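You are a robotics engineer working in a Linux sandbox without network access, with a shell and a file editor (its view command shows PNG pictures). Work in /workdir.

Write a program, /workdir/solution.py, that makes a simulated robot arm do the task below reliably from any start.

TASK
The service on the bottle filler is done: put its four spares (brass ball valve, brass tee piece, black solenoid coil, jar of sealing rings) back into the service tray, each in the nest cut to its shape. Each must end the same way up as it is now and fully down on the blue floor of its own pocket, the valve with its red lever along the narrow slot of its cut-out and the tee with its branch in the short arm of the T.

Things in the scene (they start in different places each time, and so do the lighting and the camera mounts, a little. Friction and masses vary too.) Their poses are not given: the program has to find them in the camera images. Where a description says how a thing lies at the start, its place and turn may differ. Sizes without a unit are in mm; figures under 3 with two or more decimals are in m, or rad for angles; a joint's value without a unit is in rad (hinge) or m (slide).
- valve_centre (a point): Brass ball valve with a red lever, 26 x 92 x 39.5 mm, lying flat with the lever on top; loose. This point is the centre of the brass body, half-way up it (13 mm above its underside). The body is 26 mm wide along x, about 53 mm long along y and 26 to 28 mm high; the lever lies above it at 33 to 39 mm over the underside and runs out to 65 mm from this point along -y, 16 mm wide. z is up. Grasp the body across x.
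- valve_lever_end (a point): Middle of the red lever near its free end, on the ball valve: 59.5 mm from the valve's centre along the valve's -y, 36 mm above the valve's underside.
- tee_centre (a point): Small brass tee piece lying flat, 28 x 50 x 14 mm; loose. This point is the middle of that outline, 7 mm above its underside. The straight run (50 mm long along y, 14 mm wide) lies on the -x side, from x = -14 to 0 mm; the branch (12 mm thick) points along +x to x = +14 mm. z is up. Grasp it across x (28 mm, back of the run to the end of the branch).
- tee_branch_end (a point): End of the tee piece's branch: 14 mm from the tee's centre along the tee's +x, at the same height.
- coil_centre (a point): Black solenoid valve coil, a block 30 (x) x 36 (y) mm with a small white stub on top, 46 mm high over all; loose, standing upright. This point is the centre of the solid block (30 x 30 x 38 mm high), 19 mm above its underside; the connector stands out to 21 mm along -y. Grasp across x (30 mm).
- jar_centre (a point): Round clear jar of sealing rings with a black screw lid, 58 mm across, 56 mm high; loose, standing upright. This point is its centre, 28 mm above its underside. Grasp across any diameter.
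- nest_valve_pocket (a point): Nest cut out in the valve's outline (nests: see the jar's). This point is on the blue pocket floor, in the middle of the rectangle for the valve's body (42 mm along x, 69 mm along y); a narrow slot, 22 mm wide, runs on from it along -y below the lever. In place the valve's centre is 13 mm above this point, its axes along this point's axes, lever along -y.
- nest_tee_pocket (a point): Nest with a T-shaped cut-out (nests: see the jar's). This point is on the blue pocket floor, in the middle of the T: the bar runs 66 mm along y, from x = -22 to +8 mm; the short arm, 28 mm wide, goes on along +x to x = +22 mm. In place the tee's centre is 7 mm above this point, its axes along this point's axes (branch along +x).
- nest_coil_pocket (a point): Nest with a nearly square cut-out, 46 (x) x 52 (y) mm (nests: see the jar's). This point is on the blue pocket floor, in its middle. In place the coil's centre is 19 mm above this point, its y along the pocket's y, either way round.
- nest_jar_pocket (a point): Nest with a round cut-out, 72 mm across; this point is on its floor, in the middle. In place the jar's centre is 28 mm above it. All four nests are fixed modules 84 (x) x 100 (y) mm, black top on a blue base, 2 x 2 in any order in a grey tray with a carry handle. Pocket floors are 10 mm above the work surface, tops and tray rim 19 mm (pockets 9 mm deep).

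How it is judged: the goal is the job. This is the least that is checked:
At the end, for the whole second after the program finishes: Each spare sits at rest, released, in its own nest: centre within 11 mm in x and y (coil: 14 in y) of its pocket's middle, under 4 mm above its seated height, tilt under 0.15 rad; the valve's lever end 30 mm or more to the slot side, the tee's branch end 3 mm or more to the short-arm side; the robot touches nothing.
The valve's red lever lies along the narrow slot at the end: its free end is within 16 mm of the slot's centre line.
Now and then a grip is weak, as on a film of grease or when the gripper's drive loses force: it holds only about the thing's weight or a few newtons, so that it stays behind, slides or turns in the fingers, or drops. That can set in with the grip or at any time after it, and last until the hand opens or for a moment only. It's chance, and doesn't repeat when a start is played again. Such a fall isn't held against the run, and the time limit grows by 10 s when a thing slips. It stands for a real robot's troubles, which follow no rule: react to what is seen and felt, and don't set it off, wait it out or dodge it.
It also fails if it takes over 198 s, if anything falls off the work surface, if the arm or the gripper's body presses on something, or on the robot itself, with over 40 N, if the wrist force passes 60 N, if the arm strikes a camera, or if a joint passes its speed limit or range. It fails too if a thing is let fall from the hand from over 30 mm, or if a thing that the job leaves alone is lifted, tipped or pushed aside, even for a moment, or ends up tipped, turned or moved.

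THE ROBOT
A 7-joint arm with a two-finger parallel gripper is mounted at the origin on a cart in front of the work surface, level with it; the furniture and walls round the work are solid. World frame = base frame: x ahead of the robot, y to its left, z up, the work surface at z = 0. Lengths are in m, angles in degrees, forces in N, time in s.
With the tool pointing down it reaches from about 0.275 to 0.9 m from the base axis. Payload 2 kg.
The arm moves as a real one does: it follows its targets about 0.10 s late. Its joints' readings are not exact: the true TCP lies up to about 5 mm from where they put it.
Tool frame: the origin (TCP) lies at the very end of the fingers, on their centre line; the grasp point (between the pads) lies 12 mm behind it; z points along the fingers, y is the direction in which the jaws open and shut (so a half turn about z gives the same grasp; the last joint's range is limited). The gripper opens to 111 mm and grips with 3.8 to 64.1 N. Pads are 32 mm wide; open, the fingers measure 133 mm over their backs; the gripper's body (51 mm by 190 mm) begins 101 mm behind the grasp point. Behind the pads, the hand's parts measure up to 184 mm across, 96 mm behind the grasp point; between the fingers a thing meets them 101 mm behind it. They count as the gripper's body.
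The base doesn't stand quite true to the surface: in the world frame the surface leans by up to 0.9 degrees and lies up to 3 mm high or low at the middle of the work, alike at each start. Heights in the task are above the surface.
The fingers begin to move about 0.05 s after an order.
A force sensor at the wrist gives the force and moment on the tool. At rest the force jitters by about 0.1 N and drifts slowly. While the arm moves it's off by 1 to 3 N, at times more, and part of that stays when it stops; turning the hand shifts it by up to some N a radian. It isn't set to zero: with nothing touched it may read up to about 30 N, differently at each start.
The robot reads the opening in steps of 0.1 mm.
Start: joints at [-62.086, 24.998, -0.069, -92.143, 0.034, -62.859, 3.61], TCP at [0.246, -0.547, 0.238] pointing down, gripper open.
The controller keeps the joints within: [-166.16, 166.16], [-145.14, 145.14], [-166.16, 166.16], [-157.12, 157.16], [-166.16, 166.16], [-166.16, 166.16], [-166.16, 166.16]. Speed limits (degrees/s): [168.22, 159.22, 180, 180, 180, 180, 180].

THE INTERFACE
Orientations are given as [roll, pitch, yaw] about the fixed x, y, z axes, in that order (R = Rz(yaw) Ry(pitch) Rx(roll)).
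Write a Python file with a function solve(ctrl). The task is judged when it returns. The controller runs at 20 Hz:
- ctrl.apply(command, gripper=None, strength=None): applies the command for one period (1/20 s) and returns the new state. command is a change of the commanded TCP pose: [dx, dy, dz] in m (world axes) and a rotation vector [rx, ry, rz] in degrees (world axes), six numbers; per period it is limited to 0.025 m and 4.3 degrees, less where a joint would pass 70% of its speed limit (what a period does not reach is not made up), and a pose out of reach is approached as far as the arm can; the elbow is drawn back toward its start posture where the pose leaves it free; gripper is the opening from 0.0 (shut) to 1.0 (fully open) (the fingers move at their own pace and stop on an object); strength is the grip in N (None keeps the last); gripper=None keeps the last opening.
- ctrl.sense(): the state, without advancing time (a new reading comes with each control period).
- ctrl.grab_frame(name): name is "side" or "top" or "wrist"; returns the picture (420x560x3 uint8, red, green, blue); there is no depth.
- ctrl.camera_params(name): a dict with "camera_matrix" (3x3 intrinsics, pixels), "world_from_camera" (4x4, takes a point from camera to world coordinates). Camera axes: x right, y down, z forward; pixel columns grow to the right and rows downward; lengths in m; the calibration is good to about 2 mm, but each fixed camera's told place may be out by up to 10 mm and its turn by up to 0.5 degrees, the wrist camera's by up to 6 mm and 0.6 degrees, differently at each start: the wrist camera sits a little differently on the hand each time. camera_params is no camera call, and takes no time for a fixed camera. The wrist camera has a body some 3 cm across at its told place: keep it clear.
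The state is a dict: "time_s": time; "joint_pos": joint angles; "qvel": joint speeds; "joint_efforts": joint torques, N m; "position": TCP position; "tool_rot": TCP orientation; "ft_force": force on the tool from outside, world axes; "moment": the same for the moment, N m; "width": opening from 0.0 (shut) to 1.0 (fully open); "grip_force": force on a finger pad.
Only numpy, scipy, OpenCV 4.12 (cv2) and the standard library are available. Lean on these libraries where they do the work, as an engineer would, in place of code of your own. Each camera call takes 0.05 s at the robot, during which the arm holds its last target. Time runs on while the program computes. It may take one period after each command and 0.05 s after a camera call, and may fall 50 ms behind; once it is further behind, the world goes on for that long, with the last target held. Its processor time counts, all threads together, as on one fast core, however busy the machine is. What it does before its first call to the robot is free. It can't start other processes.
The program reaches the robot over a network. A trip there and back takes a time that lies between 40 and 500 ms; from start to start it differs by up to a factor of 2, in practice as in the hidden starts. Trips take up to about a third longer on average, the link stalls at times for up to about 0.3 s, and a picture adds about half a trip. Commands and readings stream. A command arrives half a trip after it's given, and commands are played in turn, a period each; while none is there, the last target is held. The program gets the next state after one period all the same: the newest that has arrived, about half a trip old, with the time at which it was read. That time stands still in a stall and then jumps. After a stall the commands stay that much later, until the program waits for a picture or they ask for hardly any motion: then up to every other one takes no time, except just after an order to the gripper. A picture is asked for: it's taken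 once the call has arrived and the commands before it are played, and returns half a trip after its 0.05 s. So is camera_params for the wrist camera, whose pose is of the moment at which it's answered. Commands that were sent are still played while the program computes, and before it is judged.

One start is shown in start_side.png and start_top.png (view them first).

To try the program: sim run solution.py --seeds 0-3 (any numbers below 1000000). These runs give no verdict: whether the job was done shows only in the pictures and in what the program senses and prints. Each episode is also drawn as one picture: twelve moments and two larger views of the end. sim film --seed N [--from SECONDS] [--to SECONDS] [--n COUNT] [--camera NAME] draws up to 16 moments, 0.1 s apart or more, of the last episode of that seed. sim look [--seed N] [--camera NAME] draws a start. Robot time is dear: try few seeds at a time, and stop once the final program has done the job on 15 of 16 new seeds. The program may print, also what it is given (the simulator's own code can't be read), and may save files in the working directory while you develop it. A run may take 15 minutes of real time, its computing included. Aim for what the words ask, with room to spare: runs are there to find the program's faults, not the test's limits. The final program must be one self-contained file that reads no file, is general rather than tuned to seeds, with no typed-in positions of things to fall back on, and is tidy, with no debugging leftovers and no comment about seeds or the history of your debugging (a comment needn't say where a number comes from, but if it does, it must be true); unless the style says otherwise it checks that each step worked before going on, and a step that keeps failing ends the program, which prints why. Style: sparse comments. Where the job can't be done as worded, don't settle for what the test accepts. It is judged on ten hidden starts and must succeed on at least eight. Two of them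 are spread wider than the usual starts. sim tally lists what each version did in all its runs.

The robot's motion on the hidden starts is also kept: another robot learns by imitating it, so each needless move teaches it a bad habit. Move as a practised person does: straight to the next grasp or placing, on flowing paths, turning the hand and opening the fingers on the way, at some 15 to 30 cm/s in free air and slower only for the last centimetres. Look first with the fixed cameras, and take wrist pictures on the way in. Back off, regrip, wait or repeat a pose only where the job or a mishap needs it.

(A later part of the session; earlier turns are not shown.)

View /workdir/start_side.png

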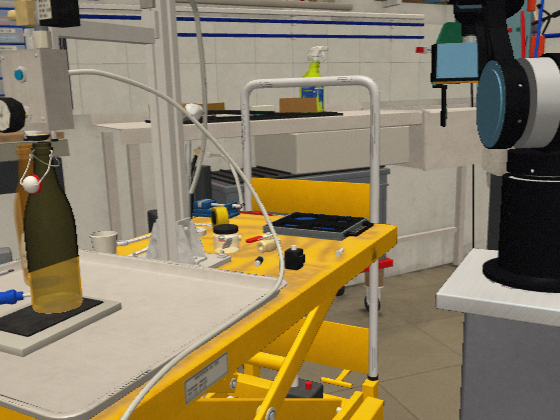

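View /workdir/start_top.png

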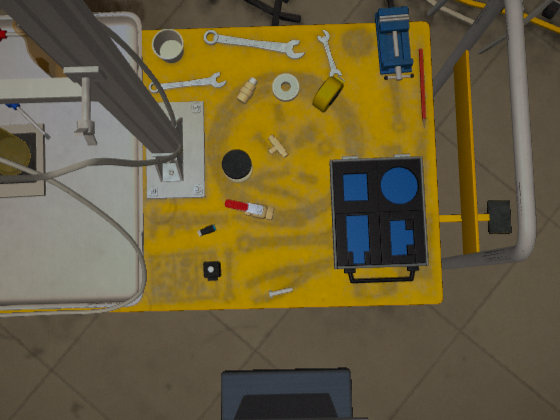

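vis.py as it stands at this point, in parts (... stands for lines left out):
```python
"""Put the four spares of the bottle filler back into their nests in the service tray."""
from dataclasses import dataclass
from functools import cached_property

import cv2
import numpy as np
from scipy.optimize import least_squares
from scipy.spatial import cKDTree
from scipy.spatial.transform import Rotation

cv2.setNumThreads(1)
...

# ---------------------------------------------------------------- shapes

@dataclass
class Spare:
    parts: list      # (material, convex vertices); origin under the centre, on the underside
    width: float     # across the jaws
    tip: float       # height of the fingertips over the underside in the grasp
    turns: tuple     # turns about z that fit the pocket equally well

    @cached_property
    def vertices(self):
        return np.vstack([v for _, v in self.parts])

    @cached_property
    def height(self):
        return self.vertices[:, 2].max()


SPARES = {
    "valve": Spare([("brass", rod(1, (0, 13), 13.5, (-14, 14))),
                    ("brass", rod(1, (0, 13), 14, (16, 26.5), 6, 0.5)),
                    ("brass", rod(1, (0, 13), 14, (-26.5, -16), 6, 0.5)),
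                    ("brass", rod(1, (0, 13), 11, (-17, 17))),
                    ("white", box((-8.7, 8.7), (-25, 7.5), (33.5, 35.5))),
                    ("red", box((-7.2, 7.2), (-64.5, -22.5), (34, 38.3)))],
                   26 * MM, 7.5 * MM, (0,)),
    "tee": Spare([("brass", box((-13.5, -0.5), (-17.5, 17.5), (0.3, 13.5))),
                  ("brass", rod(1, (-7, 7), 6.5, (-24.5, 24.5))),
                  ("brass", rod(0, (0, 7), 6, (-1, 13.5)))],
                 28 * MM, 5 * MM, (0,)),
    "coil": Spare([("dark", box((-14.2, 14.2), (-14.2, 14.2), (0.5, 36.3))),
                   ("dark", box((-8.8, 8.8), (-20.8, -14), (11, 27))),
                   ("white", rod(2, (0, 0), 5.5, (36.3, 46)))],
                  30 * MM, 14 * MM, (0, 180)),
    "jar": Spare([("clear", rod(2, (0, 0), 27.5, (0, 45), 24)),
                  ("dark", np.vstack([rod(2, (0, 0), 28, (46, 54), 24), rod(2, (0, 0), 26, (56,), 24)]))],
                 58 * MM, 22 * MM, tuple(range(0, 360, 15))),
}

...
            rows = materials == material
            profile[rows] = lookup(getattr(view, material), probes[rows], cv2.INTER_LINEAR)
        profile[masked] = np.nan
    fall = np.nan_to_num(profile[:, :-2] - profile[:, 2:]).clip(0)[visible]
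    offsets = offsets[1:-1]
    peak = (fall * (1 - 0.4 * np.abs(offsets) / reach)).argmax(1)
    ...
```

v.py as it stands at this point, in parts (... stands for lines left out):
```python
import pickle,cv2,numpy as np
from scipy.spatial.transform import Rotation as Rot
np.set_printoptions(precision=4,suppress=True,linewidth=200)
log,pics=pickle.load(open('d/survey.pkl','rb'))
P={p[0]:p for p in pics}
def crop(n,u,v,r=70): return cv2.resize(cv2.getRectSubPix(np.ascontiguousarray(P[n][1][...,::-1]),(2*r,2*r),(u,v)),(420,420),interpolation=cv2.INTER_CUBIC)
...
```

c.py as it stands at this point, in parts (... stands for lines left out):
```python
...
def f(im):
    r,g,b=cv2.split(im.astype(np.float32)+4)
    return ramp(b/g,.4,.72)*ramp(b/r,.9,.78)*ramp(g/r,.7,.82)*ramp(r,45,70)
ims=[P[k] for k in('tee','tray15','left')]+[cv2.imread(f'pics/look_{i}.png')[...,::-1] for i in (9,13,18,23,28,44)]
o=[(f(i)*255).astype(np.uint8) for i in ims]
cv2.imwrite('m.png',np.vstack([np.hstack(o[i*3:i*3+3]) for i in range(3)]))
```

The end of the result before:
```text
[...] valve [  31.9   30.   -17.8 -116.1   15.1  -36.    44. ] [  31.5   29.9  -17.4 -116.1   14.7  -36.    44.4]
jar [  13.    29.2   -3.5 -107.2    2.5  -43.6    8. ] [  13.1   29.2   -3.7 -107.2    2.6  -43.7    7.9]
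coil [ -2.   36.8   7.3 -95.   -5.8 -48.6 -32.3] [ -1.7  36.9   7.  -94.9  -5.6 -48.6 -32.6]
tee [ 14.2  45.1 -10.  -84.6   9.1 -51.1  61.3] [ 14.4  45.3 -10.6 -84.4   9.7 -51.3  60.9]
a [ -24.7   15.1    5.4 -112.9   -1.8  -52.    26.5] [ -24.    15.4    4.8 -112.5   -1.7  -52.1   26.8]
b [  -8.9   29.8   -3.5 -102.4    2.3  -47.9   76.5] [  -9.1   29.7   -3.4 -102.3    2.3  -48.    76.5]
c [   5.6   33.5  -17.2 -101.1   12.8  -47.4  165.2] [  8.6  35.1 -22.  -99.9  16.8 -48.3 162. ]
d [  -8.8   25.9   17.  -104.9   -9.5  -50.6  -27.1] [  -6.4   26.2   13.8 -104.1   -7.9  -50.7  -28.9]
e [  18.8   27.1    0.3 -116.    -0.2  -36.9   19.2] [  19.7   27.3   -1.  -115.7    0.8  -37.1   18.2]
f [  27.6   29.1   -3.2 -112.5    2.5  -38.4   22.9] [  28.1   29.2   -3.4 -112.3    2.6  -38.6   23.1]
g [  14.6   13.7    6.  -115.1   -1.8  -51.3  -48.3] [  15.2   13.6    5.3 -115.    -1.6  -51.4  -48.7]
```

```bash
cd /workdir; python3 - <<'E'
s=open('vis.py').read()
s=s.replace("from dataclasses import dataclass\nfrom functools import cached_property\n","from dataclasses import dataclass\nfrom functools import cached_property\nfrom itertools import permutations, product\n")
s=s.replace("from scipy.spatial import cKDTree\n","from scipy.spatial import ConvexHull\n")
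a=s.index('@dataclass\nclass Spare');b=s.index('SPARES = {')
s=s[:a]+'''@dataclass
class Grip:
    turn: float              # of the jaws from the spare's x axis
    width: float
    centre: tuple = (0, 0)
    cost: float = 0.0


@dataclass
class Spare:
    parts: list              # (material, convex vertices); origin under the centre, on the underside
    tip: float               # usual height of the fingertips over the underside
    grips: list
    turns: tuple = (0,)      # turns about z that suit the pocket equally
    lying: tuple = ()        # (pitch, roll) of the ways it can lie after a fall

    @cached_property
    def points(self):
        """Points along the edges of all parts, about 4 mm apart."""
        lines = [v[s[[i, i - 1]]] for _, v in self.parts for s in ConvexHull(v).simplices for i in range(3)]
        points = np.vstack([np.linspace(a, b, 2 + int(np.linalg.norm(b - a) / (4 * MM))) for a, b in lines])
        return points[np.unique(np.round(points / (3 * MM)), axis=0, return_index=True)[1]]

    @cached_property
    def height(self):
        return self.points[:, 2].max()


'''+s[b:]
s=s.replace("26 * MM, 7.5 * MM, (0,)),","7.5 * MM, [Grip(0, 26 * MM)], lying=((90, 0), (-90, 0))),")
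s=s.replace("28 * MM, 5 * MM, (0,)),","5 * MM, [Grip(0, 28 * MM), Grip(90, 50 * MM, (-6 * MM, 0), 3.0)]),")
s=s.replace("30 * MM, 14 * MM, (0, 180)),","14 * MM, [Grip(0, 30 * MM), Grip(90, 36 * MM, (0, -3 * MM), 3.0)], (0, 180),\n                  ((90, 0), (-90, 0), (0, 90), (0, -90))),")
s=s.replace("58 * MM, 22 * MM, tuple(range(0, 360, 15))),","22 * MM, [Grip(t, 58 * MM) for t in range(0, 180, 15)], tuple(range(0, 360, 30)), ((0, 90),)),")
s=s.replace('''    fall = np.nan_to_num(''','''        visible &= ~((materials == "dark") & (np.nan_to_num(profile, nan=1).min(1) > 0.6))    # black on black
    fall = np.nan_to_num(''')
open('vis.py','w').write(s)
E
cat > rest.py <<'E'


# ---------------------------------------------------------------- the scene as known

CELL, CORNER, GRID = 2 * MM, np.array([0.1, -0.6]), (600, 450)
CLUTTER_HEIGHT = 22 * MM


def cells(points):
    return (points[..., :2] - CORNER) / CELL


def height_at(relief, points):
    index = np.clip(np.round(cells(points)).astype(int), 0, np.array(GRID[::-1]) - 1)
    return relief[index[..., 1], index[..., 0]]


def grown(relief, margin):
    size = 2 * round(margin / CELL) + 1
    return cv2.dilate(relief, cv2.getStructuringElement(cv2.MORPH_ELLIPSE, (size, size)))


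class Scene:
    TRAY = box((-90, 90), (-106, 106), (0, 19))
    TRAY_HANDLE = box((-68, 68), (-140, -100), (0, 19))

    def __init__(self, top):
        region = work_area(top)
        self.tray, self.origins = find_tray(top, region)
        middle = top.on_plane(np.argwhere(region).mean(0)[::-1], 0)[0]
        self.poses = {}
        for name in SPARES:
            self.poses[name], support = find_upright(top, name, middle, region)
            if support < 0.5:
                raise Failure(f"the {name} was not found in the top view")
        self.clutter = self.find_clutter(top, region)

    def find_clutter(self, top, region):
        r, g, b = top.rgb
        olive = (g / r > np.median((g / r)[top.yellow]) + 0.09) & (b < 0.4 * g)
        known = render(top, [("dark", self.TRAY), ("dark", self.TRAY_HANDLE)], self.tray)[0]
        for name, pose in self.poses.items():
            known |= render(top, SPARES[name].parts, pose)[0]
        known = cv2.dilate(known, np.ones((5, 5), np.uint8))
        other = np.uint8((~top.yellow | olive) & (known == 0) & (region > 0))
        other = cv2.morphologyEx(other, cv2.MORPH_OPEN, np.ones((3, 3), np.uint8))
        return top.on_plane(np.argwhere(other)[:, ::-1], 5 * MM)

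    def anchor(self, tray):
        """Move all that the top camera saw along with the tray, as the wrist camera finds it."""
        change = frame(tray[:3, 3], heading(tray)) @ np.linalg.inv(self.tray)
        self.tray, self.clutter = tray, transform(change, self.clutter)
        for name, pose in self.poses.items():
            self.poses[name] = pose = change @ pose
            pose[2, 3] = self.surface(pose[:3, 3])

    def surface(self, points):
        return self.tray[2, 3] + (points[..., :2] - self.tray[:2, 3]) @ SLOPE

    def pocket(self, name):
        position = transform(self.tray, np.r_[self.origins[name], 0])
        position[2] = self.surface(position) + FLOOR
        return frame(position, heading(self.tray))

    def relief(self, without=None, clutter=True):
        """Map of heights over the work surface."""
        mm = np.zeros(GRID, np.uint8)
        for part in (self.TRAY, self.TRAY_HANDLE):
            paint(mm, cv2.convexHull(np.float32(cells(transform(self.tray, part)))), round(RIM / MM))
        for name, origin in self.origins.items():
            outline = np.array(POCKETS[name][0]) * MM + origin
            paint(mm, cells(transform(self.tray, np.c_[outline, np.zeros(len(outline))])), round(FLOOR / MM))
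        if clutter:
            u, v = np.clip(np.round(cells(self.clutter)).astype(int), 0, np.array(GRID[::-1]) - 1).T
            mm[v, u] = round(CLUTTER_HEIGHT / MM)
        parts = [transform(pose, v) for name, pose in self.poses.items() if name != without
                 for _, v in SPARES[name].parts]
        for part in sorted(parts, key=lambda p: p[:, 2].max()):
            top = (part[:, 2] - self.surface(part)).max() / MM
            paint(mm, cv2.convexHull(np.float32(cells(part))), np.clip(top + 1, 0, 255))
        return mm * np.float32(MM)

    def gap(self, relief, points):
        """Least height of the points over whatever is below them."""
        return (points[..., 2] - self.surface(points) - height_at(relief, points)).min(-1)

    def order(self, names, start):
        """The order with the least travel and the least lifting over other spares."""
        pockets = {name: self.pocket(name)[:3, 3] for name in names}

        def effort(sequence):
            places, at, total = {n: p[:3, 3] for n, p in self.poses.items()}, start, 0.0
            for name in sequence:
                a, b = places.pop(name), pockets[name]
                line = np.linspace(a[:2], b[:2], 20)
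                tops = [p[2] + SPARES[n].height for n, p in places.items()
                        if np.linalg.norm(line - p[:2], axis=1).min() < 0.075]
                total += np.linalg.norm(a[:2] - at[:2]) + 6 * max(tops + [0.035])
                places[name] = at = b
            return total
        return min(permutations(names), key=effort)


# ---------------------------------------------------------------- arm model and planning
# A hand pose is (x, y, z, yaw, pitch); the pitch leans the hand about the axis of the jaws.

JOINT_AXES = np.array([(0, 0, 1), (0, 1, 0), (0, 0, 1), (0, -1, 0), (0, 0, 1), (0, -1, 0), (0, 0, 1)], float)
LINKS = np.array([(0, 90, 0), (0, 0, 528.2), (0, -78, 0), (0, 0, 422.2), (0, -50, 0), (0, 0, 355.2), (0, 0, 0)]) * MM
SHOULDER = np.array([0, 0, 0.3076])
POSTURE = np.radians([-62.086, 24.998, -0.069, -92.143, 0.034, -62.859, 3.61])

# Fixed furniture (low and high corner): filler column, its gusset, the lift table's handle, the robot's base.
FURNITURE = np.array([
    [(0.660, 0.176, 0), (0.730, 0.240, 1.2)], [(0.612, 0.176, 0), (0.662, 0.240, 0.09)],
    [(0.420, -0.381, -0.3), (0.452, -0.349, 0.36)], [(0.420, -0.381, 0.32), (0.850, -0.349, 0.36)],
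    [(0.420, -0.381, -0.3), (0.850, -0.349, 0.09)], [(-0.2, -0.16, -0.3), (0.14, 0.2, 0.42)]])
CABLE = np.array([(0.39, 0.255, 0.075), (0.41, 0.243, 0.10), (0.43, 0.235, 0.125), (0.447, 0.233, 0.15),
                  (0.465, 0.235, 0.18), (0.48, 0.24, 0.205), (0.495, 0.25, 0.23), (0.53, 0.28, 0.285)])
ROUND_HANDLE = np.array([0.285, -0.28, 0.2])

# Balls (centre in the tool frame, radius) that cover the gripper's body and the camera.
HAND_BALLS = np.array([(0, y, z, 33) for y in (-72, -25, 25, 72) for z in (-128, -165, -200)]
                      + [(75, 12, -197, 30), (45, 12, -210, 28), (0, 0, -270, 40)]) * MM

FAST, CARRY, LIFT, SLOW = 0.28, 0.22, 0.15, 0.045    # m/s
TURN_RATE, LEAN_RATE = 78.0, 35.0                     # deg/s
PERIOD = 0.05
TIP_CLEARANCE = 3.5 * MM
ABOVE_POCKET = 30 * MM


def tool_frame(q):
    return frame(q[:3], q[3], q[4], 180)


def tool_rotations(qs):
    return Rotation.from_euler("yz", qs[:, [4, 3]], degrees=True).as_matrix() * (1, -1, -1)


def raised(q, dz):
    return q + (0, 0, dz, 0, 0)


def at_height(q, z):
    return raised(q, max(z - q[2], 0))


def duration(a, b, speed):
    d = np.abs(b - a)
    return np.max([np.linalg.norm(d[..., :3], axis=-1) / speed, d[..., 3] / TURN_RATE, d[..., 4] / LEAN_RATE], 0)


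def forward(joints):
    """For a batch of joint vectors: the end point and axis of each link, and the tool's rotation."""
    turns = Rotation.from_rotvec((joints[:, :, None] * JOINT_AXES).reshape(-1, 3)).as_matrix().reshape(-1, 7, 3, 3)
    rotation, ends, axes = np.eye(3), [np.tile(SHOULDER, (len(joints), 1))], []
    for i in range(7):
        rotation = rotation @ turns[:, i]
        axes.append(rotation @ JOINT_AXES[i])
        ends.append(ends[-1] + rotation @ LINKS[i])
    return np.stack(ends, 1), np.stack(axes, 1), rotation * (-1, -1, 1)


def predict_joints(joints, paths):
    """Imitate the controller along a batch of paths, to learn where the elbow and wrist will be."""
    joints, history = np.tile(joints, (len(paths), 1)), []
    for before, goal in zip(paths.swapaxes(0, 1), paths.swapaxes(0, 1)[1:]):
        pull = 1 - 0.963 ** (duration(before, goal, 0.17)[:, None] / PERIOD)
        wish = pull * (POSTURE - joints) * (0, 1, 1, 1, 1, 1, 0)
        wanted = tool_rotations(goal)
        for _ in range(2):
            ends, axes, rotation = forward(joints)
            jacobian = np.concatenate([np.cross(axes, ends[:, 7:] - ends[:, :7]), axes], 2).swapaxes(1, 2)
            error = np.c_[goal[:, :3] - ends[:, 7], Rotation.from_matrix(wanted @ rotation.swapaxes(1, 2)).as_rotvec()]
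            inverse = np.linalg.solve(jacobian @ jacobian.swapaxes(1, 2) + 1e-5 * np.eye(6), jacobian).swapaxes(1, 2)
            free = np.eye(7) - inverse @ jacobian
            joints = joints + (inverse @ error[..., None] + free @ wish[..., None])[..., 0]
            excess = joints[:, 6:] - np.clip(joints[:, 6:], -2.85, 2.85)
            joints = joints - free[:, :, 6] * np.clip(excess / (free[:, 6, 6:] + 0.02), -2, 2)
            wish = 0 * wish
        history.append(joints)
    return np.stack(history, 1)


def path_risk(scene, relief, joints, paths):
    """For each path, a cost (in seconds) for coming near furniture, things, joint limits or a straight wrist."""
    history = predict_joints(joints, paths)
    ends, axes, rotation = forward(history.reshape(-1, 7))
    hand = ends[:, 7:] + HAND_BALLS[:, :3] @ rotation.swapaxes(1, 2)
    housing = ends[:, 5:6] - axes[:, 5:6] * np.array([0, 0.045, 0.085])[:, None]
    forearm = ends[:, 4:5] - axes[:, 4:5] * np.array([0.08, 0.16])[:, None]
    centres = np.concatenate([hand, housing, forearm], 1)
    radii = np.r_[HAND_BALLS[:, 3], [0.045] * 5]
    outside = np.maximum(FURNITURE[:, 0] - centres[:, :, None], centres[:, :, None] - FURNITURE[:, 1]).clip(0)
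    clear = (np.sqrt((outside ** 2).sum(3).min(2)) - radii).min(1)
    clear = np.minimum(clear, scene.gap(relief, hand - HAND_BALLS[:, 3:] * (0, 0, 1)))
    cable = np.sqrt(((hand[:, :, None] - CABLE) ** 2).sum(3).min((1, 2))) - 0.04
    clear, cable = (c.reshape(len(paths), -1).min(1) for c in (clear, cable))
    angles = np.abs(np.degrees(history))
    missed = np.linalg.norm(ends[:, 7].reshape(len(paths), -1, 3) - paths[:, 1:, :3], axis=2).max(1)
    return (3 * ramp(clear, 0.025, 0.008) + 600 * np.maximum(0.008 - clear, 0) + 0.8 * ramp(cable, 0.005, -0.02)
            + 0.1 * np.maximum(angles[..., 2].max(1) - 30, 0) + 2 * np.maximum(angles[..., 6].max(1) - 164, 0)
            + 0.3 * np.maximum(angles[..., 3].max(1) - 145, 0) + 0.3 * np.maximum(np.degrees(history[..., 5]).max(1) + 14, 0)
            + 200 * np.maximum(missed - 0.01, 0))


def finger_points(q, opening, margin=0.0):
    """Points over the ends of both fingers."""
    x, y = np.meshgrid(np.linspace(-PAD - margin, PAD + margin, 13), opening / 2 + np.linspace(0, FINGER + margin, 6))
    local = np.c_[np.tile(x.ravel(), 2), np.r_[y.ravel(), -y.ravel()], np.zeros(2 * x.size)]
    points = transform(tool_frame(q), local)
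    points[:, 2] = np.maximum(points[:, 2], q[2] - PAD * abs(np.sin(np.radians(q[4]))))
    return points


def cruise_height(scene, wide, a, b, local):
    """Height of the fingertips at which points fixed to the hand pass over everything between a and b."""
    qs = np.linspace(a, b, 24) * (1, 1, 0, 1, 1)
    return -scene.gap(wide, (qs[:, None, :3] + local @ tool_rotations(qs).swapaxes(1, 2)).reshape(-1, 3))


def hand_outline(opening):
    return np.array([(x, y, 0) for x in (-PAD, PAD) for y in np.linspace(-1, 1, 5) * (opening / 2 + FINGER)])


def jaw_lean(pose, yaw):
    """How far the thing's z axis is turned about the jaws of a hand with this yaw."""
    up = frame(yaw=-yaw)[:3, :3] @ pose[:3, 2]
    return np.degrees(np.arctan2(up[0], up[2]))


@dataclass
class Plan:
    name: str
    grip: Grip
    yaw: float
    pitch: float
    place_yaw: float
    cost: float
    opening: float = 0.0
    slide: float = 0.0       # of the hand along the spare, to miss a neighbour
    lift: float = 0.0        # of the fingertips, likewise

    def grasp(self, pose):
        """The hand pose for the spare at pose, and the spare's pose in the hand once the jaws have squared it."""
        spare = SPARES[self.name]
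        jaws = (pose @ frame(yaw=self.grip.turn))[:3, 0]
        yaw = self.yaw + wrap(2 * (np.degrees(np.arctan2(jaws[1], jaws[0])) + 90 - self.yaw)) / 2
        lean = jaw_lean(pose, yaw)
        level = spare.tip + (0.45 * spare.height - spare.tip) * abs(np.sin(np.radians(lean)))
        point = np.r_[self.grip.centre, level]
        squared = frame(yaw=yaw, pitch=lean) @ frame(yaw=-self.grip.turn + (90 if jaws @ frame(yaw=yaw)[:3, 1] > 0 else -90))
        squared[:3, 3] = transform(pose, point) - squared[:3, :3] @ point
        # On a thin spare, a leaning pad holds with its low corner.
        slide = self.slide - (spare.height < 0.02) * 7 * MM * np.clip(self.pitch / 10, -1, 1)
        q = np.r_[transform(pose, point) + slide * frame(yaw=yaw)[:3, 0] + (0, 0, self.lift), yaw, self.pitch]
        return q, np.linalg.inv(tool_frame(q)) @ squared

    def hover(self, pose):
        q, _ = self.grasp(pose)
        top = transform(pose, SPARES[self.name].points)[:, 2].max()
        back = max(top + 22 * MM - q[2], 55 * MM)
        return np.r_[q[:3] - tool_frame(q)[:3, 2] * back / np.cos(np.radians(q[4])) * (0.6, 0.6, 1), q[3:]]

    def seat(self, scene, held):
        """The hand pose at which the held spare stands on its pocket's floor."""
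        spare, pocket = SPARES[self.name], scene.pocket(self.name)
        pitch = np.clip(-jaw_lean(frame(roll=180) @ held, 0), -50, 50)
        relative = frame(pitch=pitch, roll=180) @ held
        yaws = heading(pocket) + np.array(spare.turns) - heading(relative)
        yaw = self.place_yaw + (0 if self.name == "jar" else min(wrap(yaws - self.place_yaw), key=abs))
        relative = frame(yaw=yaw) @ relative
        centre = transform(relative, np.array([0, 0, spare.height / 3]))
        return np.r_[pocket[:2, 3] - centre[:2], pocket[2, 3] - transform(relative, spare.points)[:, 2].min(), yaw, pitch]

    def release(self, scene, held):
        """The pocket is too tight for the fingers: they stay over the rim, and the spare settles the last bit."""
        q = self.seat(scene, held)
        lowest = scene.surface(q[:3]) + RIM + TIP_CLEARANCE + PAD * abs(np.sin(np.radians(q[4])))
        return at_height(raised(q, 1.5 * MM), lowest)


class Planner:
    def __init__(self, scene, name):
        self.scene, self.name, self.spare, self.pose = scene, name, SPARES[name], scene.poses[name]
        self.relief = scene.relief(without=name)
        self.wide = grown(self.relief, 14 * MM)
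        self.wide_all = grown(scene.relief(), 14 * MM)

    def approach(self, start, hover, opening):
        """Waypoints of the empty hand: up out of whatever it is in, then over to the hover pose."""
        outline = hand_outline(opening)
        out = at_height(start, cruise_height(self.scene, self.wide_all, start, start, outline) + 20 * MM)
        z = cruise_height(self.scene, self.wide_all, start, hover, outline) + 16 * MM
        return [at_height(out, z), at_height(hover, z), hover]

    def carry(self, plan, start, held):
        """Waypoints of the loaded hand, to just over the pocket."""
        above = raised(plan.seat(self.scene, held), ABOVE_POCKET)
        load = np.vstack([transform(held, self.spare.points[::5]), hand_outline(plan.grip.width)])
        z = max(cruise_height(self.scene, self.wide, start, above, load) + 16 * MM, above[2])
        return [at_height(start, z), at_height(above, z), above]

    def options(self, start):
        pocket, options = self.scene.pocket(self.name), []
        limits = [np.degrees(np.arctan2(p[1, 3], p[0, 3])) + 4 for p in (self.pose, pocket)]
        reach = [np.linalg.norm(a[:2] - self.pose[:2, 3]) for a in (start, pocket[:3, 3])]
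        for grip, half in product(self.spare.grips, range(-2, 3)):
            jaws = (self.pose @ frame(yaw=grip.turn))[:3, 0]
            yaw = wrap(np.degrees(np.arctan2(jaws[1], jaws[0])) + 90) + 180 * half
            if abs(jaws[2]) > 0.45 or abs(yaw - limits[0]) > 185:
                continue
            lean = jaw_lean(self.pose, yaw)
            upright = (frame(yaw=yaw) @ frame(pitch=-lean) @ frame(yaw=-yaw) @ self.pose)
            for turn, whole in product(self.spare.turns, (-360, 0, 360)):
                place_yaw = yaw + wrap(heading(pocket) + turn - heading(upright)) + whole
                if abs(place_yaw - limits[1]) > 185:
                    continue
                cost = (grip.cost + max(reach[0] / FAST, abs(yaw - start[3]) / TURN_RATE) + abs(yaw - start[3]) / 300
                        + max(reach[1] / CARRY, abs(place_yaw - yaw) / TURN_RATE) + abs(place_yaw - yaw) / 300
                        + sum(abs(y - m) / 300 + max(abs(y - m) - 160, 0) / 10 for y, m in zip((yaw, place_yaw), limits)))
                for pitch in lean / 2 + np.array([0, -5, 5, -10, 10, -15, 15, -20, 20]):
                    if max(abs(pitch), abs(pitch - lean)) <= 51:
                        options.append(Plan(self.name, grip, yaw, pitch, place_yaw, cost + abs(pitch - lean / 2) / 10))
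        return sorted(options, key=lambda p: p.cost)

    def fit_fingers(self, plan):
        """Choose the opening and the exact spot that keep the fingers off the neighbours; returns a cost."""
        top = transform(self.pose, self.spare.points)[:, 2].max() - (11 * MM if self.name in ("valve", "coil") else 0)
        best = None
        for gap, slide in product((7.5, 4.5), (0, -6, 6)):
            plan.opening, plan.slide, plan.lift = plan.grip.width + 2 * gap * MM, slide * MM, 0.0
            q, _ = plan.grasp(self.pose)
            tight, roomy = (max(TIP_CLEARANCE + 0.5 * MM - self.scene.gap(self.relief, finger_points(q, plan.opening, m)), 0)
                            for m in (2 * MM, 6 * MM))
            lift = roomy if q[2] + roomy < top - 8 * MM else tight
            cost = ((7.5 - gap) / 6 + abs(slide) / 6 + 100 * lift + 1.5 * (roomy > lift + MM)
                    + 2000 * max(q[2] + lift - top + 4 * MM, 0))
            if best is None or cost < best[0]:
                best = cost, plan.opening, plan.slide, lift
            if best[0] < 0.5:
                break
        cost, plan.opening, plan.slide, plan.lift = best
        return cost

    def best(self, start, joints, lead=()):
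        """The cheapest way to move the spare. lead: positions that the hand passes first."""
        options, best = self.options(start), None
        for first in range(0, min(len(options), 240), 12):
            batch, paths = options[first:first + 12], []
            if best is not None and best.cost < batch[0].cost + 0.3:
                break
            for plan in batch:
                plan.cost += self.fit_fingers(plan)
                q, held = plan.grasp(self.pose)
                hover, release = plan.hover(self.pose), plan.release(self.scene, held)
                fingers = finger_points(release, plan.grip.width + 2 * RELEASE_GAP, 3 * MM)
                plan.cost += 1000 * max(-self.scene.gap(self.relief, fingers), 0)
                corners = [start, *lead_in(start, lead, hover)]
                corners += [*self.approach(corners[-1], hover, plan.opening), q, *self.carry(plan, q, held), release]
                counts = [6] * len(lead) + [1, 10, 1, 1, 1, 10, 1, 1]
                paths.append(np.vstack([start] + [np.linspace(a, b, n + 1)[1:] for a, b, n in zip(corners, corners[1:], counts)]))
            for plan, risk in zip(batch, path_risk(self.scene, self.wide, joints, np.array(paths))):
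                plan.cost += risk
            best = min(batch + [best] * (best is not None), key=lambda p: p.cost)
        return best


def lead_in(start, positions, hover):
    """Hand poses at the positions, turning evenly from start toward hover."""
    line = np.vstack([start[:3], *positions, hover[:3]])
    run = np.cumsum(np.linalg.norm(np.diff(line, axis=0), axis=1))
    return [np.r_[p, start[3] + (hover[3] - start[3]) * s / run[-1], 0] for p, s in zip(positions, run)]


# ---------------------------------------------------------------- the robot

STRENGTH = 22.0
RELEASE_GAP = 6 * MM
BUMP = 15.0
WORST_PLAN = 25.0
ATTEMPTS = 5


class Arm:
    def __init__(self, ctrl):
        self.ctrl, self.state = ctrl, ctrl.sense()
        self.q = np.r_[self.state["position"], self.state["tool_rot"][2], 0.0]
        camera = ctrl.camera_params("wrist")
        self.matrix = np.array(camera["camera_matrix"])
        told = np.linalg.inv(self.tool) @ camera["world_from_camera"]
        self.mount = calibrate_mount(ctrl.grab_frame("wrist"), self.matrix, told)

    @property
    def tool(self):
        return frame(self.state["position"], *self.state["tool_rot"][::-1])

    @property
    def width(self):
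        return self.state["width"] * STROKE

    @property
    def joints(self):
        return np.radians(self.state["joint_pos"])

    def step(self, q, opening=None):
        before, after = tool_rotations(np.array([self.q, q]))
        turn = Rotation.from_matrix(after @ before.T).as_rotvec(degrees=True)
        gripper = {} if opening is None else {"gripper": min(opening / STROKE, 1.0), "strength": STRENGTH}
        self.state = self.ctrl.apply(np.r_[q[:3] - self.q[:3], turn], **gripper)
        self.q = q

    def move(self, legs, opening=None, holding=None):
        """Flow through (pose, speed) legs; the fingers take their opening after the first one.

        Returns False if it stopped early, on a bump or because the width of the grip left holding.
        """
        corners = np.array([self.q] + [q for q, _ in legs])
        times = np.r_[0, np.cumsum([duration(a, b, v) + 1e-6 for a, (b, v) in zip(corners, legs)])]
        window = np.hanning(12)[1:-1]
        clock = np.arange(2 - len(window), np.ceil(times[-1] / PERIOD) + len(window)) * PERIOD
        path = np.stack([np.convolve(np.interp(clock, times, c), window / window.sum(), "valid") for c in corners.T], 1)
        rest_force = np.array(self.state["ft_force"])
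        for i, q in enumerate(path):
            velocity = q - self.q
            self.step(q, opening if i == min(int(times[1] / PERIOD) + 8, len(path) - 1) else None)
            if np.linalg.norm(self.state["ft_force"] - rest_force) > BUMP:
                self.back_off(path[:i])
                return False
            if holding is not None and abs(self.width - holding) > 4 * MM:
                for share in (0.8, 0.55, 0.3, 0.1):
                    self.step(self.q + share * velocity * (i < len(path) - 8))
                return False
        return True

    def back_off(self, path):
        touch = np.linalg.norm(path[:, :3] - self.state["position"], axis=1).argmin() if len(path) else 0
        for q in path[max(touch - 6, 0):][::-1]:
            self.step(q)

    def look(self):
        """A wrist picture, with the pose at which the arm has come to rest."""
        for _ in range(2):
            self.step(self.q)
        image = self.ctrl.grab_frame("wrist")
        self.state = self.ctrl.sense()
        for _ in range(12):
            if np.abs(self.state["qvel"]).max() < 1.5:
                break
            self.step(self.q)
        error = np.linalg.inv(tool_frame(self.q)) @ self.tool
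        if np.linalg.norm(error[:3, 3]) > 4 * MM or Rotation.from_matrix(error[:3, :3]).magnitude() > 0.03:
            self.resync()
        return View(image, self.matrix, self.tool @ self.mount, self.tool, self.width)

    def resync(self):
        """The controller drops what a period does not reach: carry on from where the arm really is."""
        for _ in range(10):
            self.step(self.q)
        _, pitch, yaw = self.state["tool_rot"]
        self.q = np.r_[self.state["position"], self.q[3] + wrap(yaw - self.q[3]), pitch]
        roll = Rotation.from_matrix(tool_frame(self.q)[:3, :3] @ self.tool[:3, :3].T).as_rotvec(degrees=True)
        for _ in range(5):
            self.state = self.ctrl.apply(np.r_[0, 0, 0, roll / 5])

    def top_view(self):
        camera = self.ctrl.camera_params("top")
        return View(self.ctrl.grab_frame("top"), np.array(camera["camera_matrix"]), np.array(camera["world_from_camera"]))

    def close(self):
        """Shut the fingers and wait until they have stopped."""
        start, last = self.width, self.state
        self.step(self.q, 0.0)
        for _ in range(40):
            self.step(self.q)
            if self.state["time_s"] - last["time_s"] > 0.04:
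                still = abs(self.state["width"] - last["width"]) * STROKE < 0.3 * MM
                if still and self.width < start - 2 * MM:
                    break
                last = self.state

    def open(self, opening):
        self.step(self.q, opening)
        for _ in range(4):
            self.step(self.q)


# ---------------------------------------------------------------- the job

class Job:
    def __init__(self, ctrl):
        self.arm = Arm(ctrl)
        self.scene = Scene(self.arm.top_view())
        self.todo = list(SPARES)

    def run(self):
        self.come_in()
        attempts = dict.fromkeys(SPARES, 0)
        while self.todo:
            planner, plan = self.choose()
            attempts[plan.name] += 1
            if attempts[plan.name] > ATTEMPTS:
                raise Failure(f"the {plan.name} is still not in its nest after {ATTEMPTS} tries")
            trouble = self.transfer(planner, plan)
            if trouble:
                print(f"{plan.name}: {trouble}")
                self.find_again(plan.name)
            if not trouble or self.seated(plan.name, self.scene.poses[plan.name]):
                self.todo.remove(plan.name)
                print(f"{plan.name}: in its nest")
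            if not self.todo and max(attempts.values()) > 1:
                self.review()
        self.withdraw()

    def choose(self, lead=()):
        plans = []
        for name in self.scene.order(self.todo, lead[-1] if lead else self.arm.q[:3]):
            planner = Planner(self.scene, name)
            plan = planner.best(self.arm.q, self.arm.joints, lead)
            if plan is not None and plan.cost < WORST_PLAN:
                plans.append((planner, plan))
                if plan.cost < 11:
                    break
        if not plans:
            raise Failure(f"no safe grasp for: {', '.join(self.todo)}")
        return min(plans, key=lambda p: p[1].cost)

    def tray_view_point(self):
        x, y = self.scene.tray[:2, 3]
        return np.array([x - 0.04, max(y + 0.04, -0.12), 0.16])

    def come_in(self):
        """Round the handle toward the first spare; a picture over the tray gives the true heights."""
        arm, scene = self.arm, self.scene
        lead = (ROUND_HANDLE, self.tray_view_point())
        _, plan = self.choose(lead)
        if not arm.move([(q, FAST) for q in lead_in(arm.q, lead, plan.hover(scene.poses[plan.name]))]):
            raise Failure("bumped into something on the way in")
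        view, edges = arm.look(), tray_edges(scene.origins)
        starts = [shifted(scene.tray, (x * MM, y * MM, 3 * MM)) for x, y in ((0, 0), (12, 12), (-12, 12), (12, -12), (-12, -12))]
        for start in starts:
            tray, support = fit(view, edges, start @ frame(), (15, 15, 5, 0.5, 0.5, 2), reaches=(16, 10, 5, 3, 2))
            if support > 0.7:
                return scene.anchor(frame(tray[:3, 3], heading(tray)))
        raise Failure("the wrist camera does not find the tray")

    def transfer(self, planner, plan):
        """One try at moving a spare. Returns what went wrong, if anything."""
        arm, scene, name = self.arm, self.scene, plan.name
        up, over, hover = planner.approach(arm.q, plan.hover(scene.poses[name]), plan.opening)
        if not arm.move([(up, LIFT), (over, FAST), (hover, LIFT)], plan.opening):
            return "bumped on the way to it"
        pose = self.confirm(arm.look(), name)
        if pose is None:
            return "not where it was expected"
        q, held = plan.grasp(pose)
        lined_up = np.r_[q[:2] + 0.6 * (hover[:2] - plan.grasp(scene.poses[name])[0][:2]), 0.6 * hover[2] + 0.4 * q[2], q[3:]]
        scene.poses[name] = pose
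        if not arm.move([(lined_up, LIFT), (q + (lined_up - q) * 0.25, LIFT), (q, SLOW)]):
            return "bumped going down to it"
        arm.close()
        if abs(arm.width - plan.grip.width) > 6 * MM:
            arm.open(plan.opening)
            return "the fingers did not close on it properly"

        for _ in range(4):
            up, over, above = planner.carry(plan, arm.q, held)
            arrived = arm.move([(up, LIFT), (over, CARRY), (above, 0.1)], holding=arm.width)
            last_felt = arm.tool @ held
            if arm.width > 4 * MM:
                view = arm.look()
            if arm.width <= 4 * MM:
                scene.poses[name] = last_felt
                return "slipped out of the fingers"
            held = self.in_hand(view, name, held)
            if arrived:
                self.refine_tray(view, name, held)
                q = plan.release(scene, held)
                if np.linalg.norm(q[:2] - arm.q[:2]) < 15 * MM and np.abs(q[3:] - arm.q[3:]).max() < 15:
                    break
        else:
            raise Failure(f"the {name} keeps moving in the fingers")

        lined_up = at_height(q, 0.4 * q[2] + 0.6 * arm.q[2])
        arm.move([(lined_up, 0.08), (q, SLOW)])
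        arm.open(max(arm.width, plan.grip.width) + 2 * RELEASE_GAP)
        pose, support = fit(arm.look(), spare_edges(name), self.dropped(name, tool_frame(q) @ held), (4, 4, 0, 0, 0, 6))
        scene.poses[name] = pose
        if support < 0.6 or not self.seated(name, pose):
            return "not seen to be seated"

    def dropped(self, name, pose):
        return frame(np.r_[pose[:2, 3], self.scene.pocket(name)[2, 3]], heading(pose))

    def confirm(self, view, name):
        """The spare's exact pose, from the hover picture."""
        expected = self.scene.poses[name]
        level = tilt(expected) < 1
        pose, support = fit(view, spare_edges(name), expected, (5, 5, 0, 0, 0, 0 if name == "jar" else 6))
        if level and name == "coil":
            turned, better = settle_coil(view, pose)
            if better > support + 0.08 and abs(wrap(2 * (heading(turned) - heading(pose)))) > 90:
                return None
        return pose if support > 0.55 else None

    def in_hand(self, view, name, held):
        """The spare's pose in the hand: it can slide between the pads and turn about the jaws' axis."""
        spare, edges, axes = SPARES[name], spare_edges(name), view.tool[:3, :3]
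        pose, support = fit(view, edges, view.tool @ held, (2, 1, 2, 0, 2, 0), axes, reaches=(5, 3, 2))
        if support < 0.65:
            pivot = transform(view.tool @ held, np.array([0, 0, spare.height / 3]))
            guesses = []
            for drop, turn in product(np.arange(0, spare.height, 5 * MM), range(-90, 91, 10)):
                guess = frame(pivot - (0, 0, drop))
                guess[:3, :3] = Rotation.from_rotvec(axes[:, 1] * turn, degrees=True).as_matrix()
                guess = guess @ frame(-pivot) @ view.tool @ held
                strength = find_steps(view, edges, guess, 4)[3]
                guesses.append((np.minimum(strength, 0.4).sum() / (len(strength) + 20), guess))
            for _, guess in sorted(guesses, key=lambda g: -g[0])[:8]:
                guess, found = fit(view, edges, guess, (4, 1, 4, 0, 8, 0), axes, reaches=(6, 4, 3, 2))
                if found > max(support + 0.05, 0.5):
                    pose, support = guess, found
        return np.linalg.inv(view.tool) @ pose

    def refine_tray(self, view, name, held):
        scene = self.scene
        covers = [(name, view.tool @ held)] + [(n, p) for n, p in scene.poses.items() if n != name]
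        tray, support = fit(view, tray_edges(scene.origins, covers), leaning(scene.tray), (2, 2, 1, 0, 0, 0.5), reaches=(5, 3, 2))
        if support > 0.6:
            scene.tray = frame(tray[:3, 3], heading(tray))

    def seated(self, name, pose):
        """Level, at the height of the floor and within the walls of its own pocket."""
        inside = np.linalg.inv(self.scene.pocket(name)) @ pose
        points = transform(inside, SPARES[name].points)
        outline = np.float32(POCKETS[name][0])
        low = points[points[:, 2] < points[:, 2].min() + RIM - FLOOR, :2] / MM
        overlap = -min(cv2.pointPolygonTest(outline, tuple(p), True) for p in low.tolist())
        right_way = name not in ("valve", "tee") or abs(heading(inside)) < 12
        return tilt(inside) < 6 and abs(inside[2, 3]) < 3.5 * MM and overlap < 1.0 and right_way

    def find_again(self, name):
        raise Failure("mishap")

    def review(self):
        pass

    def withdraw(self):
        wide = grown(self.scene.relief(), 14 * MM)
        z = cruise_height(self.scene, wide, self.arm.q, self.arm.q, hand_outline(self.arm.width)) + 30 * MM
        self.arm.move([(at_height(self.arm.q, z), LIFT)])


def leaning(pose):
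    """The pose tipped by the lean of the work surface."""
    tipped = pose.copy()
    tipped[:3, :3] = Rotation.from_rotvec([SLOPE[1], -SLOPE[0], 0]).as_matrix() @ pose[:3, :3]
    return tipped


def solve(ctrl):
    try:
        Job(ctrl).run()
    except Failure as reason:
        print(f"stopped: {reason}")
E
cat > devtail.py <<'E'


import pickle, time, traceback
_fit, _solve, _LOG = fit, solve, dict(states=[], frames=[], fits=[], notes=[])
def fit(view, edges, pose, freedom, *a, **k):
    r = _fit(view, edges, pose, freedom, *a, **k)
    if view.tool is not None:
        p, n, d, s = find_steps(view, edges, r[0], 2) if False else (0,) * 4
        import sys
        _LOG['fits'].append((len(_LOG['frames']) - 1, sys._getframe(1).f_code.co_name, edges.__closure__[0].cell_contents if len(edges.__closure__) == 1 else 'tray', view.pose, view.tool, pose, r[0], r[1]))
    return r
_best = Planner.best
def _b(self, *a):
    t = time.process_time(); p = _best(self, *a)
    if p: _LOG['notes'].append((len(_LOG['frames']), 'plan %s turn %d yaw %.0f pitch %.0f place %.0f cost %.1f open %.1f slide %.0f lift %.1f (%.2fs)' % (p.name, p.grip.turn, p.yaw, p.pitch, p.place_yaw, p.cost, p.opening * 1e3, p.slide * 1e3, p.lift * 1e3, time.process_time() - t)))
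    return p
Planner.best = _b
class _Proxy:
    def __init__(s, c): s.c = c
    def apply(s, cmd, **k):
        r = s.c.apply(cmd, **k); _LOG['states'].append((np.array(cmd), k, r, len(_LOG['frames']))); return r
    def sense(s): return s.c.sense()
    def camera_params(s, n):
        r = s.c.camera_params(n); _LOG['cam_' + n] = r; return r
    def grab_frame(s, n):
        r = s.c.grab_frame(n); _LOG['frames'].append((n, r, s.c.sense(), len(_LOG['states']))); return r
def solve(ctrl):
    try: _solve(_Proxy(ctrl))
    except Exception: print(traceback.format_exc())
    f = ctrl.sense()
    tag = '%d' % abs(_LOG['cam_top']['world_from_camera'][0][3] * 1e6)
    print('log', tag); pickle.dump(_LOG, open('d/run_%s.pkl' % tag, 'wb'))
E
cat > mk.sh <<'E'
cat vis.py rest.py > solution.py; cat solution.py devtail.py > dev.py
E
sh mk.sh
cat > tp.py <<'E'
import solution,pickle,time,sys
from solution import *
np.set_printoptions(precision=3,suppress=True,linewidth=200)
log,pics=pickle.load(open('d/survey.pkl','rb'));P={p[0]:p for p in pics}
class A: pass
for i in [*range(1,7),*range(9,45)][int(sys.argv[1]):int(sys.argv[2])]:
    im=cv2.imread(f'pics/look_{i}.png');top=View(im[...,::-1],P['top'][2]['camera_matrix'],P['top'][2]['world_from_camera'])
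    j=Job.__new__(Job);j.scene=sc=Scene(top);j.todo=list(SPARES);j.arm=a=A();a.q=np.array([.246,-.547,.238,-65.8,0]);a.joints=POSTURE
    sc.anchor(shifted(sc.tray,(-.006,-.003,.004)))
    lead=(ROUND_HANDLE,j.tray_view_point());o=f'{i}:'
    while j.todo:
        t=time.process_time()
        try: pl,p=j.choose(lead)
        except Failure as e: o+=str(e);break
        t=time.process_time()-t
        q,held=p.grasp(sc.poses[p.name]);r=p.release(sc,held);c=pl.carry(p,q,held)
        cs=[a.q,*lead_in(a.q,lead,q),q,r];path=np.vstack([np.linspace(x,y,12) for x,y in zip(cs,cs[1:])])
        a.joints=predict_joints(a.joints,path[None])[0,-1];a.q=r;lead=()
        o+=f' | {p.name[0]}{p.grip.turn if p.name!="jar" else ""} y{p.yaw:.0f}>{p.place_yaw:.0f} p{p.pitch:.0f} c{p.cost:.1f} g{(p.opening-p.grip.width)*500:.0f} s{p.slide*1e3:.0f} l{p.lift*1e3:.0f} z{(c[0][2]-q[2])*1e3:.0f} {t:.2f}s'
        sc.poses[p.name]=j.dropped(p.name,tool_frame(r)@held);assert j.seated(p.name,sc.poses[p.name]);j.todo.remove(p.name)
    print(o)
E
python3 tp.py 0 42
```

```text
1: | c0 y39>-12 p0 c4.0 g8 s0 l0 z38 0.09s | t0 y122>-12 p-10 c6.0 g7 s0 l2 z36 0.05s | j y0>-12 p0 c1.9 g8 s0 l0 z40 0.06s | v0 y-41>-12 p0 c2.4 g8 s0 l0 z41 0.05s
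2: | c0 y53>11 p0 c4.9 g8 s0 l0 z55 0.06s | t0 y-122>11 p5 c5.4 g7 s0 l1 z53 0.05s | v0 y-47>-169 p0 c4.1 g8 s0 l0 z42 0.05s | j y-74>-64 p0 c4.8 g8 s0 l0 z66 0.17s
3: | v0 y7>-188 p0 c8.7 g8 s0 l0 z42 0.06s | c0 y-91>-8 p0 c3.3 g8 s0 l0 z51 0.05s | t0 y146>-8 p0 c6.4 g7 s0 l0 z38 0.05s | j y0>-8 p-5 c2.4 g8 s0 l0 z39 0.14s
4: | j y-15>-13 p0 c3.6 g8 s0 l0 z39 0.07s | t0 y67>2 p0 c4.2 g7 s0 l0 z39 0.05s | v0 y-15>2 p0 c2.7 g8 s0 l0 z40 0.05s | c0 y-45>2 p0 c5.9 g8 s0 l0 z65 0.08s
5: | j y-15>-23 p0 c3.8 g8 s0 l0 z40 0.08s | v0 y-100>-8 p0 c3.7 g8 s0 l0 z48 0.05s | c0 y-80>-8 p5 c3.1 g8 s0 l0 z37 0.05s | t0 y22>-8 p0 c1.5 g7 s0 l0 z39 0.05s
6: | v0 y-55>-4 p0 c5.1 g8 s0 l0 z39 0.07s | j y-0>-4 p0 c1.6 g8 s0 l1 z38 0.07s | t0 y-1>-184 p0 c5.0 g7 s0 l0 z39 0.05s | c0 y-22>-4 p20 c7.1 g8 s0 l0 z38 0.05s
9: | t0 y28>-4 p0 c4.5 g7 s0 l0 z38 0.06s | c0 y2>-4 p0 c4.1 g8 s0 l0 z38 0.05s | v0 y3>-184 p-5 c5.8 g8 s0 l0 z72 0.05s | j y-120>-94 p0 c2.5 g8 s0 l0 z38 0.06s
10: | j y-46>-20 p0 c5.5 g8 s0 l0 z40 0.07s | t0 y-128>-5 p0 c4.7 g5 s0 l0 z50 0.07s | v0 y136>-5 p0 c5.2 g8 s0 l0 z43 0.05s | c90 y-103>-95 p15 c8.2 g8 s0 l0 z64 0.16s
11: | j y-30>-22 p0 c3.3 g8 s0 l0 z41 0.07s | c0 y5>8 p0 c4.6 g8 s0 l0 z39 0.05s | t0 y71>8 p0 c3.0 g7 s0 l0 z41 0.06s | v0 y-61>8 p0 c2.6 g8 s0 l0 z39 0.05s
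12: | v0 y-75>6 p0 c3.9 g8 s0 l0 z41 0.06s | t0 y-17>6 p0 c5.3 g5 s0 l0 z73 0.06s | c0 y-69>6 p0 c2.7 g8 s0 l0 z37 0.05s | j y-0>6 p0 c1.9 g8 s0 l0 z40 0.06s
13: | j y-15>-22 p0 c4.5 g8 s0 l0 z57 0.07s | v0 y40>-7 p0 c1.9 g8 s0 l0 z40 0.05s | t0 y160>-7 p0 c5.9 g7 s0 l0 z40 0.05s | c0 y39>-7 p-15 c4.3 g8 s0 l0 z60 0.05s
14: | j y1>-11 p0 c3.8 g8 s0 l0 z49 0.08s | t90 y-93>79 p5 c8.3 g8 s0 l1 z38 0.09s | c0 y10>-11 p0 c4.0 g8 s0 l0 z57 0.04s | v0 y18>-11 p0 c1.5 g8 s0 l0 z40 0.05s
15: | c0 y-68>-9 p0 c4.8 g8 s0 l0 z73 0.06s | v0 y-160>-9 p0 c6.2 g8 s0 l0 z39 0.05s | j y0>-9 p0 c1.4 g8 s0 l0 z40 0.06s | t0 y44>-9 p-5 c4.1 g7 s0 l0 z40 0.05s
16: | t0 y-65>-5 p0 c4.9 g7 s0 l0 z51 0.06s | v0 y-142>-5 p0 c7.0 g5 s0 l0 z41 0.07s | j y-0>-5 p0 c1.5 g8 s0 l0 z38 0.07s | c0 y77>-5 p-10 c5.2 g8 s0 l0 z36 0.05s
17: | t0 y-122>10 p0 c5.3 g7 s0 l0 z36 0.06s | j y-1>-20 p0 c1.9 g8 s0 l0 z40 0.06s | v0 y-43>-170 p15 c5.5 g8 s0 l1 z38 0.05s | c0 y-52>10 p0 c3.7 g8 s0 l0 z41 0.05s
18: | j y0>-10 p0 c3.6 g8 s0 l0 z41 0.07s | v0 y-12>-10 p0 c1.2 g8 s0 l0 z40 0.05s | t0 y83>-10 p0 c4.3 g7 s0 l0 z39 0.05s | c0 y-59>-10 p15 c4.1 g8 s0 l0 z37 0.05s
19: | c0 y-54>-4 p0 c3.6 g8 s0 l0 z40 0.06s | t90 y69>-94 p-15 c10.0 g8 s0 l4 z38 0.19s | v0 y-89>-184 p0 c5.4 g8 s0 l0 z41 0.05s | j y-120>-94 p0 c2.7 g8 s0 l0 z39 0.06s
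20: | c0 y-9>-2 p0 c3.6 g8 s0 l0 z41 0.06s | t0 y49>-2 p-10 c3.5 g7 s0 l2 z39 0.05s | v0 y162>-2 p0 c5.8 g8 s0 l0 z41 0.05s | j y-1>-2 p0 c3.8 g8 s0 l0 z66 0.19s
21: | j y-14>-24 p0 c3.4 g8 s0 l0 z40 0.08s | t0 y-135>-9 p5 c5.9 g7 s0 l0 z38 0.05s | v0 y-53>-9 p0 c2.5 g8 s0 l0 z40 0.04s | c0 y-49>-9 p0 c2.1 g8 s0 l0 z65 0.05s
22: | j y-45>-24 p10 c7.3 g8 s0 l0 z38 0.96s | v0 y75>-9 p0 c3.2 g8 s0 l0 z42 0.05s | c0 y37>-9 p0 c2.2 g8 s0 l0 z40 0.05s | t0 y15>-9 p0 c3.6 g7 s0 l0 z73 0.05s
23: | c0 y34>2 p0 c3.7 g8 s0 l0 z39 0.06s | t0 y21>2 p0 c2.4 g7 s0 l0 z38 0.05s | j y-0>2 p0 c2.7 g8 s0 l0 z40 0.06s | v0 y-35>-178 p20 c10.3 g8 s0 l3 z39 0.08s
24: | v0 y-82>-11 p0 c4.0 g8 s0 l0 z41 0.06s | c0 y-15>-11 p0 c2.0 g8 s0 l0 z59 0.05s | j y0>-11 p0 c1.4 g8 s0 l0 z39 0.06s | t0 y-62>-11 p0 c2.9 g7 s0 l0 z64 0.05s
25: | t0 y-7>-178 p-5 c6.3 g7 s0 l0 z38 0.06s | j y-105>-103 p0 c3.2 g8 s0 l0 z38 0.06s | v0 y-16>2 p0 c2.9 g8 s0 l0 z42 0.05s | c0 y-8>2 p0 c3.8 g8 s0 l0 z38 0.05s
26: | c0 y23>-10 p0 c3.6 g8 s0 l0 z40 0.06s | t90 y-80>-100 p20 c10.0 g8 s0 l5 z51 0.13s | j y-30>-10 p0 c2.5 g8 s0 l0 z56 0.06s | v0 y-47>-10 p0 c1.4 g8 s0 l0 z40 0.05s
27: | v0 y-35>-180 p0 c5.5 g8 s0 l0 z41 0.06s | t0 y-133>-180 p0 c4.5 g7 s0 l0 z38 0.05s | j y-120>-90 p0 c3.1 g8 s0 l0 z38 0.06s | c90 y-78>90 p0 c7.7 g8 s0 l0 z81 0.08s
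28: | j y15>11 p0 c4.3 g8 s0 l0 z39 0.07s | v0 y127>-4 p0 c5.2 g8 s0 l0 z42 0.05s | t0 y71>-4 p-5 c3.2 g7 s0 l1 z60 0.05s | c0 y65>-4 p0 c2.5 g8 s0 l0 z40 0.05s
29: | j y-15>-10 p0 c3.8 g8 s0 l0 z40 0.08s | t0 y49>5 p-5 c2.6 g7 s0 l0 z38 0.05s | c0 y37>5 p0 c1.5 g8 s0 l0 z41 0.05s | v0 y-132>5 p20 c9.1 g5 s0 l16 z41 0.10s
30: | t0 y8>-5 p0 c6.1 g7 s0 l0 z44 0.07s | c0 y-15>-5 p0 c2.0 g8 s0 l0 z36 0.05s | j y30>25 p0 c3.1 g8 s0 l0 z41 0.06s | v0 y167>-5 p10 c6.7 g8 s0 l0 z39 0.05s
31: | t0 y-37>-9 p0 c3.8 g7 s0 l0 z37 0.06s | c0 y79>-9 p0 c5.0 g8 s0 l0 z74 0.05s | j y-1>-9 p0 c1.6 g8 s0 l0 z39 0.06s | v0 y-151>-9 p0 c6.0 g8 s0 l0 z85 0.05s
32: | t0 y-2>-6 p0 c3.9 g7 s0 l0 z36 0.06s | j y-0>-6 p0 c1.8 g8 s0 l0 z40 0.06s | c0 y74>-6 p0 c2.8 g8 s0 l0 z37 0.04s | v0 y152>-6 p0 c5.7 g8 s0 l0 z42 0.05s
33: | t0 y-59>1 p0 c3.6 g7 s0 l0 z39 0.06s | v0 y71>1 p-5 c3.8 g8 s0 l0 z41 0.05s | c0 y-79>1 p0 c3.0 g8 s0 l0 z50 0.05s | j y-15>-14 p0 c4.1 g8 s0 l0 z42 0.27s
34: | j y-60>-31 p0 c4.7 g8 s0 l0 z63 0.07s | c0 y-15>-1 p0 c1.5 g8 s0 l0 z40 0.05s | v0 y-101>-1 p0 c4.6 g8 s0 l0 z43 0.04s | t90 y-76>89 p10 c8.7 g8 s0 l2 z61 0.08s
35: | j y-15>-19 p0 c4.3 g8 s0 l0 z53 0.07s | v0 y-121>-4 p0 c4.0 g8 s0 l0 z41 0.05s | t0 y11>-4 p0 c3.5 g7 s0 l0 z38 0.05s | c0 y-26>-4 p0 c4.0 g8 s0 l0 z40 0.04s
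36: | j y-15>-20 p0 c3.7 g8 s0 l0 z41 0.07s | c0 y-16>-5 p0 c4.3 g8 s0 l0 z38 0.05s | v0 y110>-5 p0 c4.9 g8 s0 l0 z42 0.05s | t0 y64>-5 p0 c2.6 g7 s0 l0 z59 0.05s
37: | j y-15>-10 p0 c4.0 g8 s0 l0 z56 0.07s | c0 y-79>5 p5 c3.4 g8 s0 l0 z37 0.05s | v0 y76>5 p0 c2.6 g8 s0 l0 z40 0.05s | t0 y-42>5 p0 c2.8 g7 s0 l0 z40 0.05s
38: | j y-30>-20 p0 c3.8 g8 s0 l0 z53 0.07s | c0 y42>10 p-15 c4.1 g8 s0 l0 z38 0.05s | v0 y-94>10 p0 c3.8 g8 s0 l0 z40 0.05s | t0 y78>10 p0 c3.1 g7 s0 l0 z64 0.05s
39: | v0 y-72>-2 p0 c4.7 g8 s0 l0 z41 0.06s | t0 y-86>-2 p0 c3.2 g7 s0 l0 z59 0.05s | c0 y-49>-2 p10 c3.8 g8 s0 l0 z36 0.05s | j y0>-2 p0 c1.2 g8 s0 l0 z41 0.06s
40: | t0 y-88>4 p0 c5.2 g7 s0 l0 z59 0.06s | j y30>4 p-5 c2.5 g8 s0 l0 z54 0.23s | v0 y-26>-176 p0 c3.7 g8 s0 l0 z49 0.05s | c0 y-49>4 p0 c3.5 g8 s0 l0 z39 0.05s
41: | t0 y-28>-177 p0 c5.9 g7 s0 l0 z38 0.06s | v0 y-170>3 p0 c5.8 g8 s0 l0 z42 0.05s | j y-44>-42 p0 c3.8 g8 s0 l0 z65 0.10s | c0 y-82>3 p0 c3.3 g8 s0 l0 z39 0.05s
42: | j y-0>-4 p0 c4.4 g8 s0 l0 z37 0.08s | c0 y-0>-4 p0 c3.6 g8 s0 l0 z39 0.05s | v0 y135>-4 p0 c5.4 g8 s0 l0 z41 0.05s | t0 y14>-184 p0 c5.1 g7 s0 l0 z60 0.05s
43: | v0 y84>-12 p0 c4.4 g8 s0 l0 z41 0.06s | c0 y-70>-12 p0 c4.6 g8 s0 l0 z49 0.05s | t0 y120>-12 p0 c7.1 g7 s0 l0 z39 0.05s | j y-1>-12 p0 c2.0 g8 s0 l0 z40 0.06s
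44: | j y-15>-8 p0 c3.1 g8 s0 l0 z40 0.07s | v0 y73>7 p-5 c4.2 g8 s0 l0 z41 0.05s | c0 y98>7 p0 c3.3 g8 s0 l0 z38 0.05s | t0 y39>7 p0 c2.7 g7 s0 l0 z83 0.05s
```

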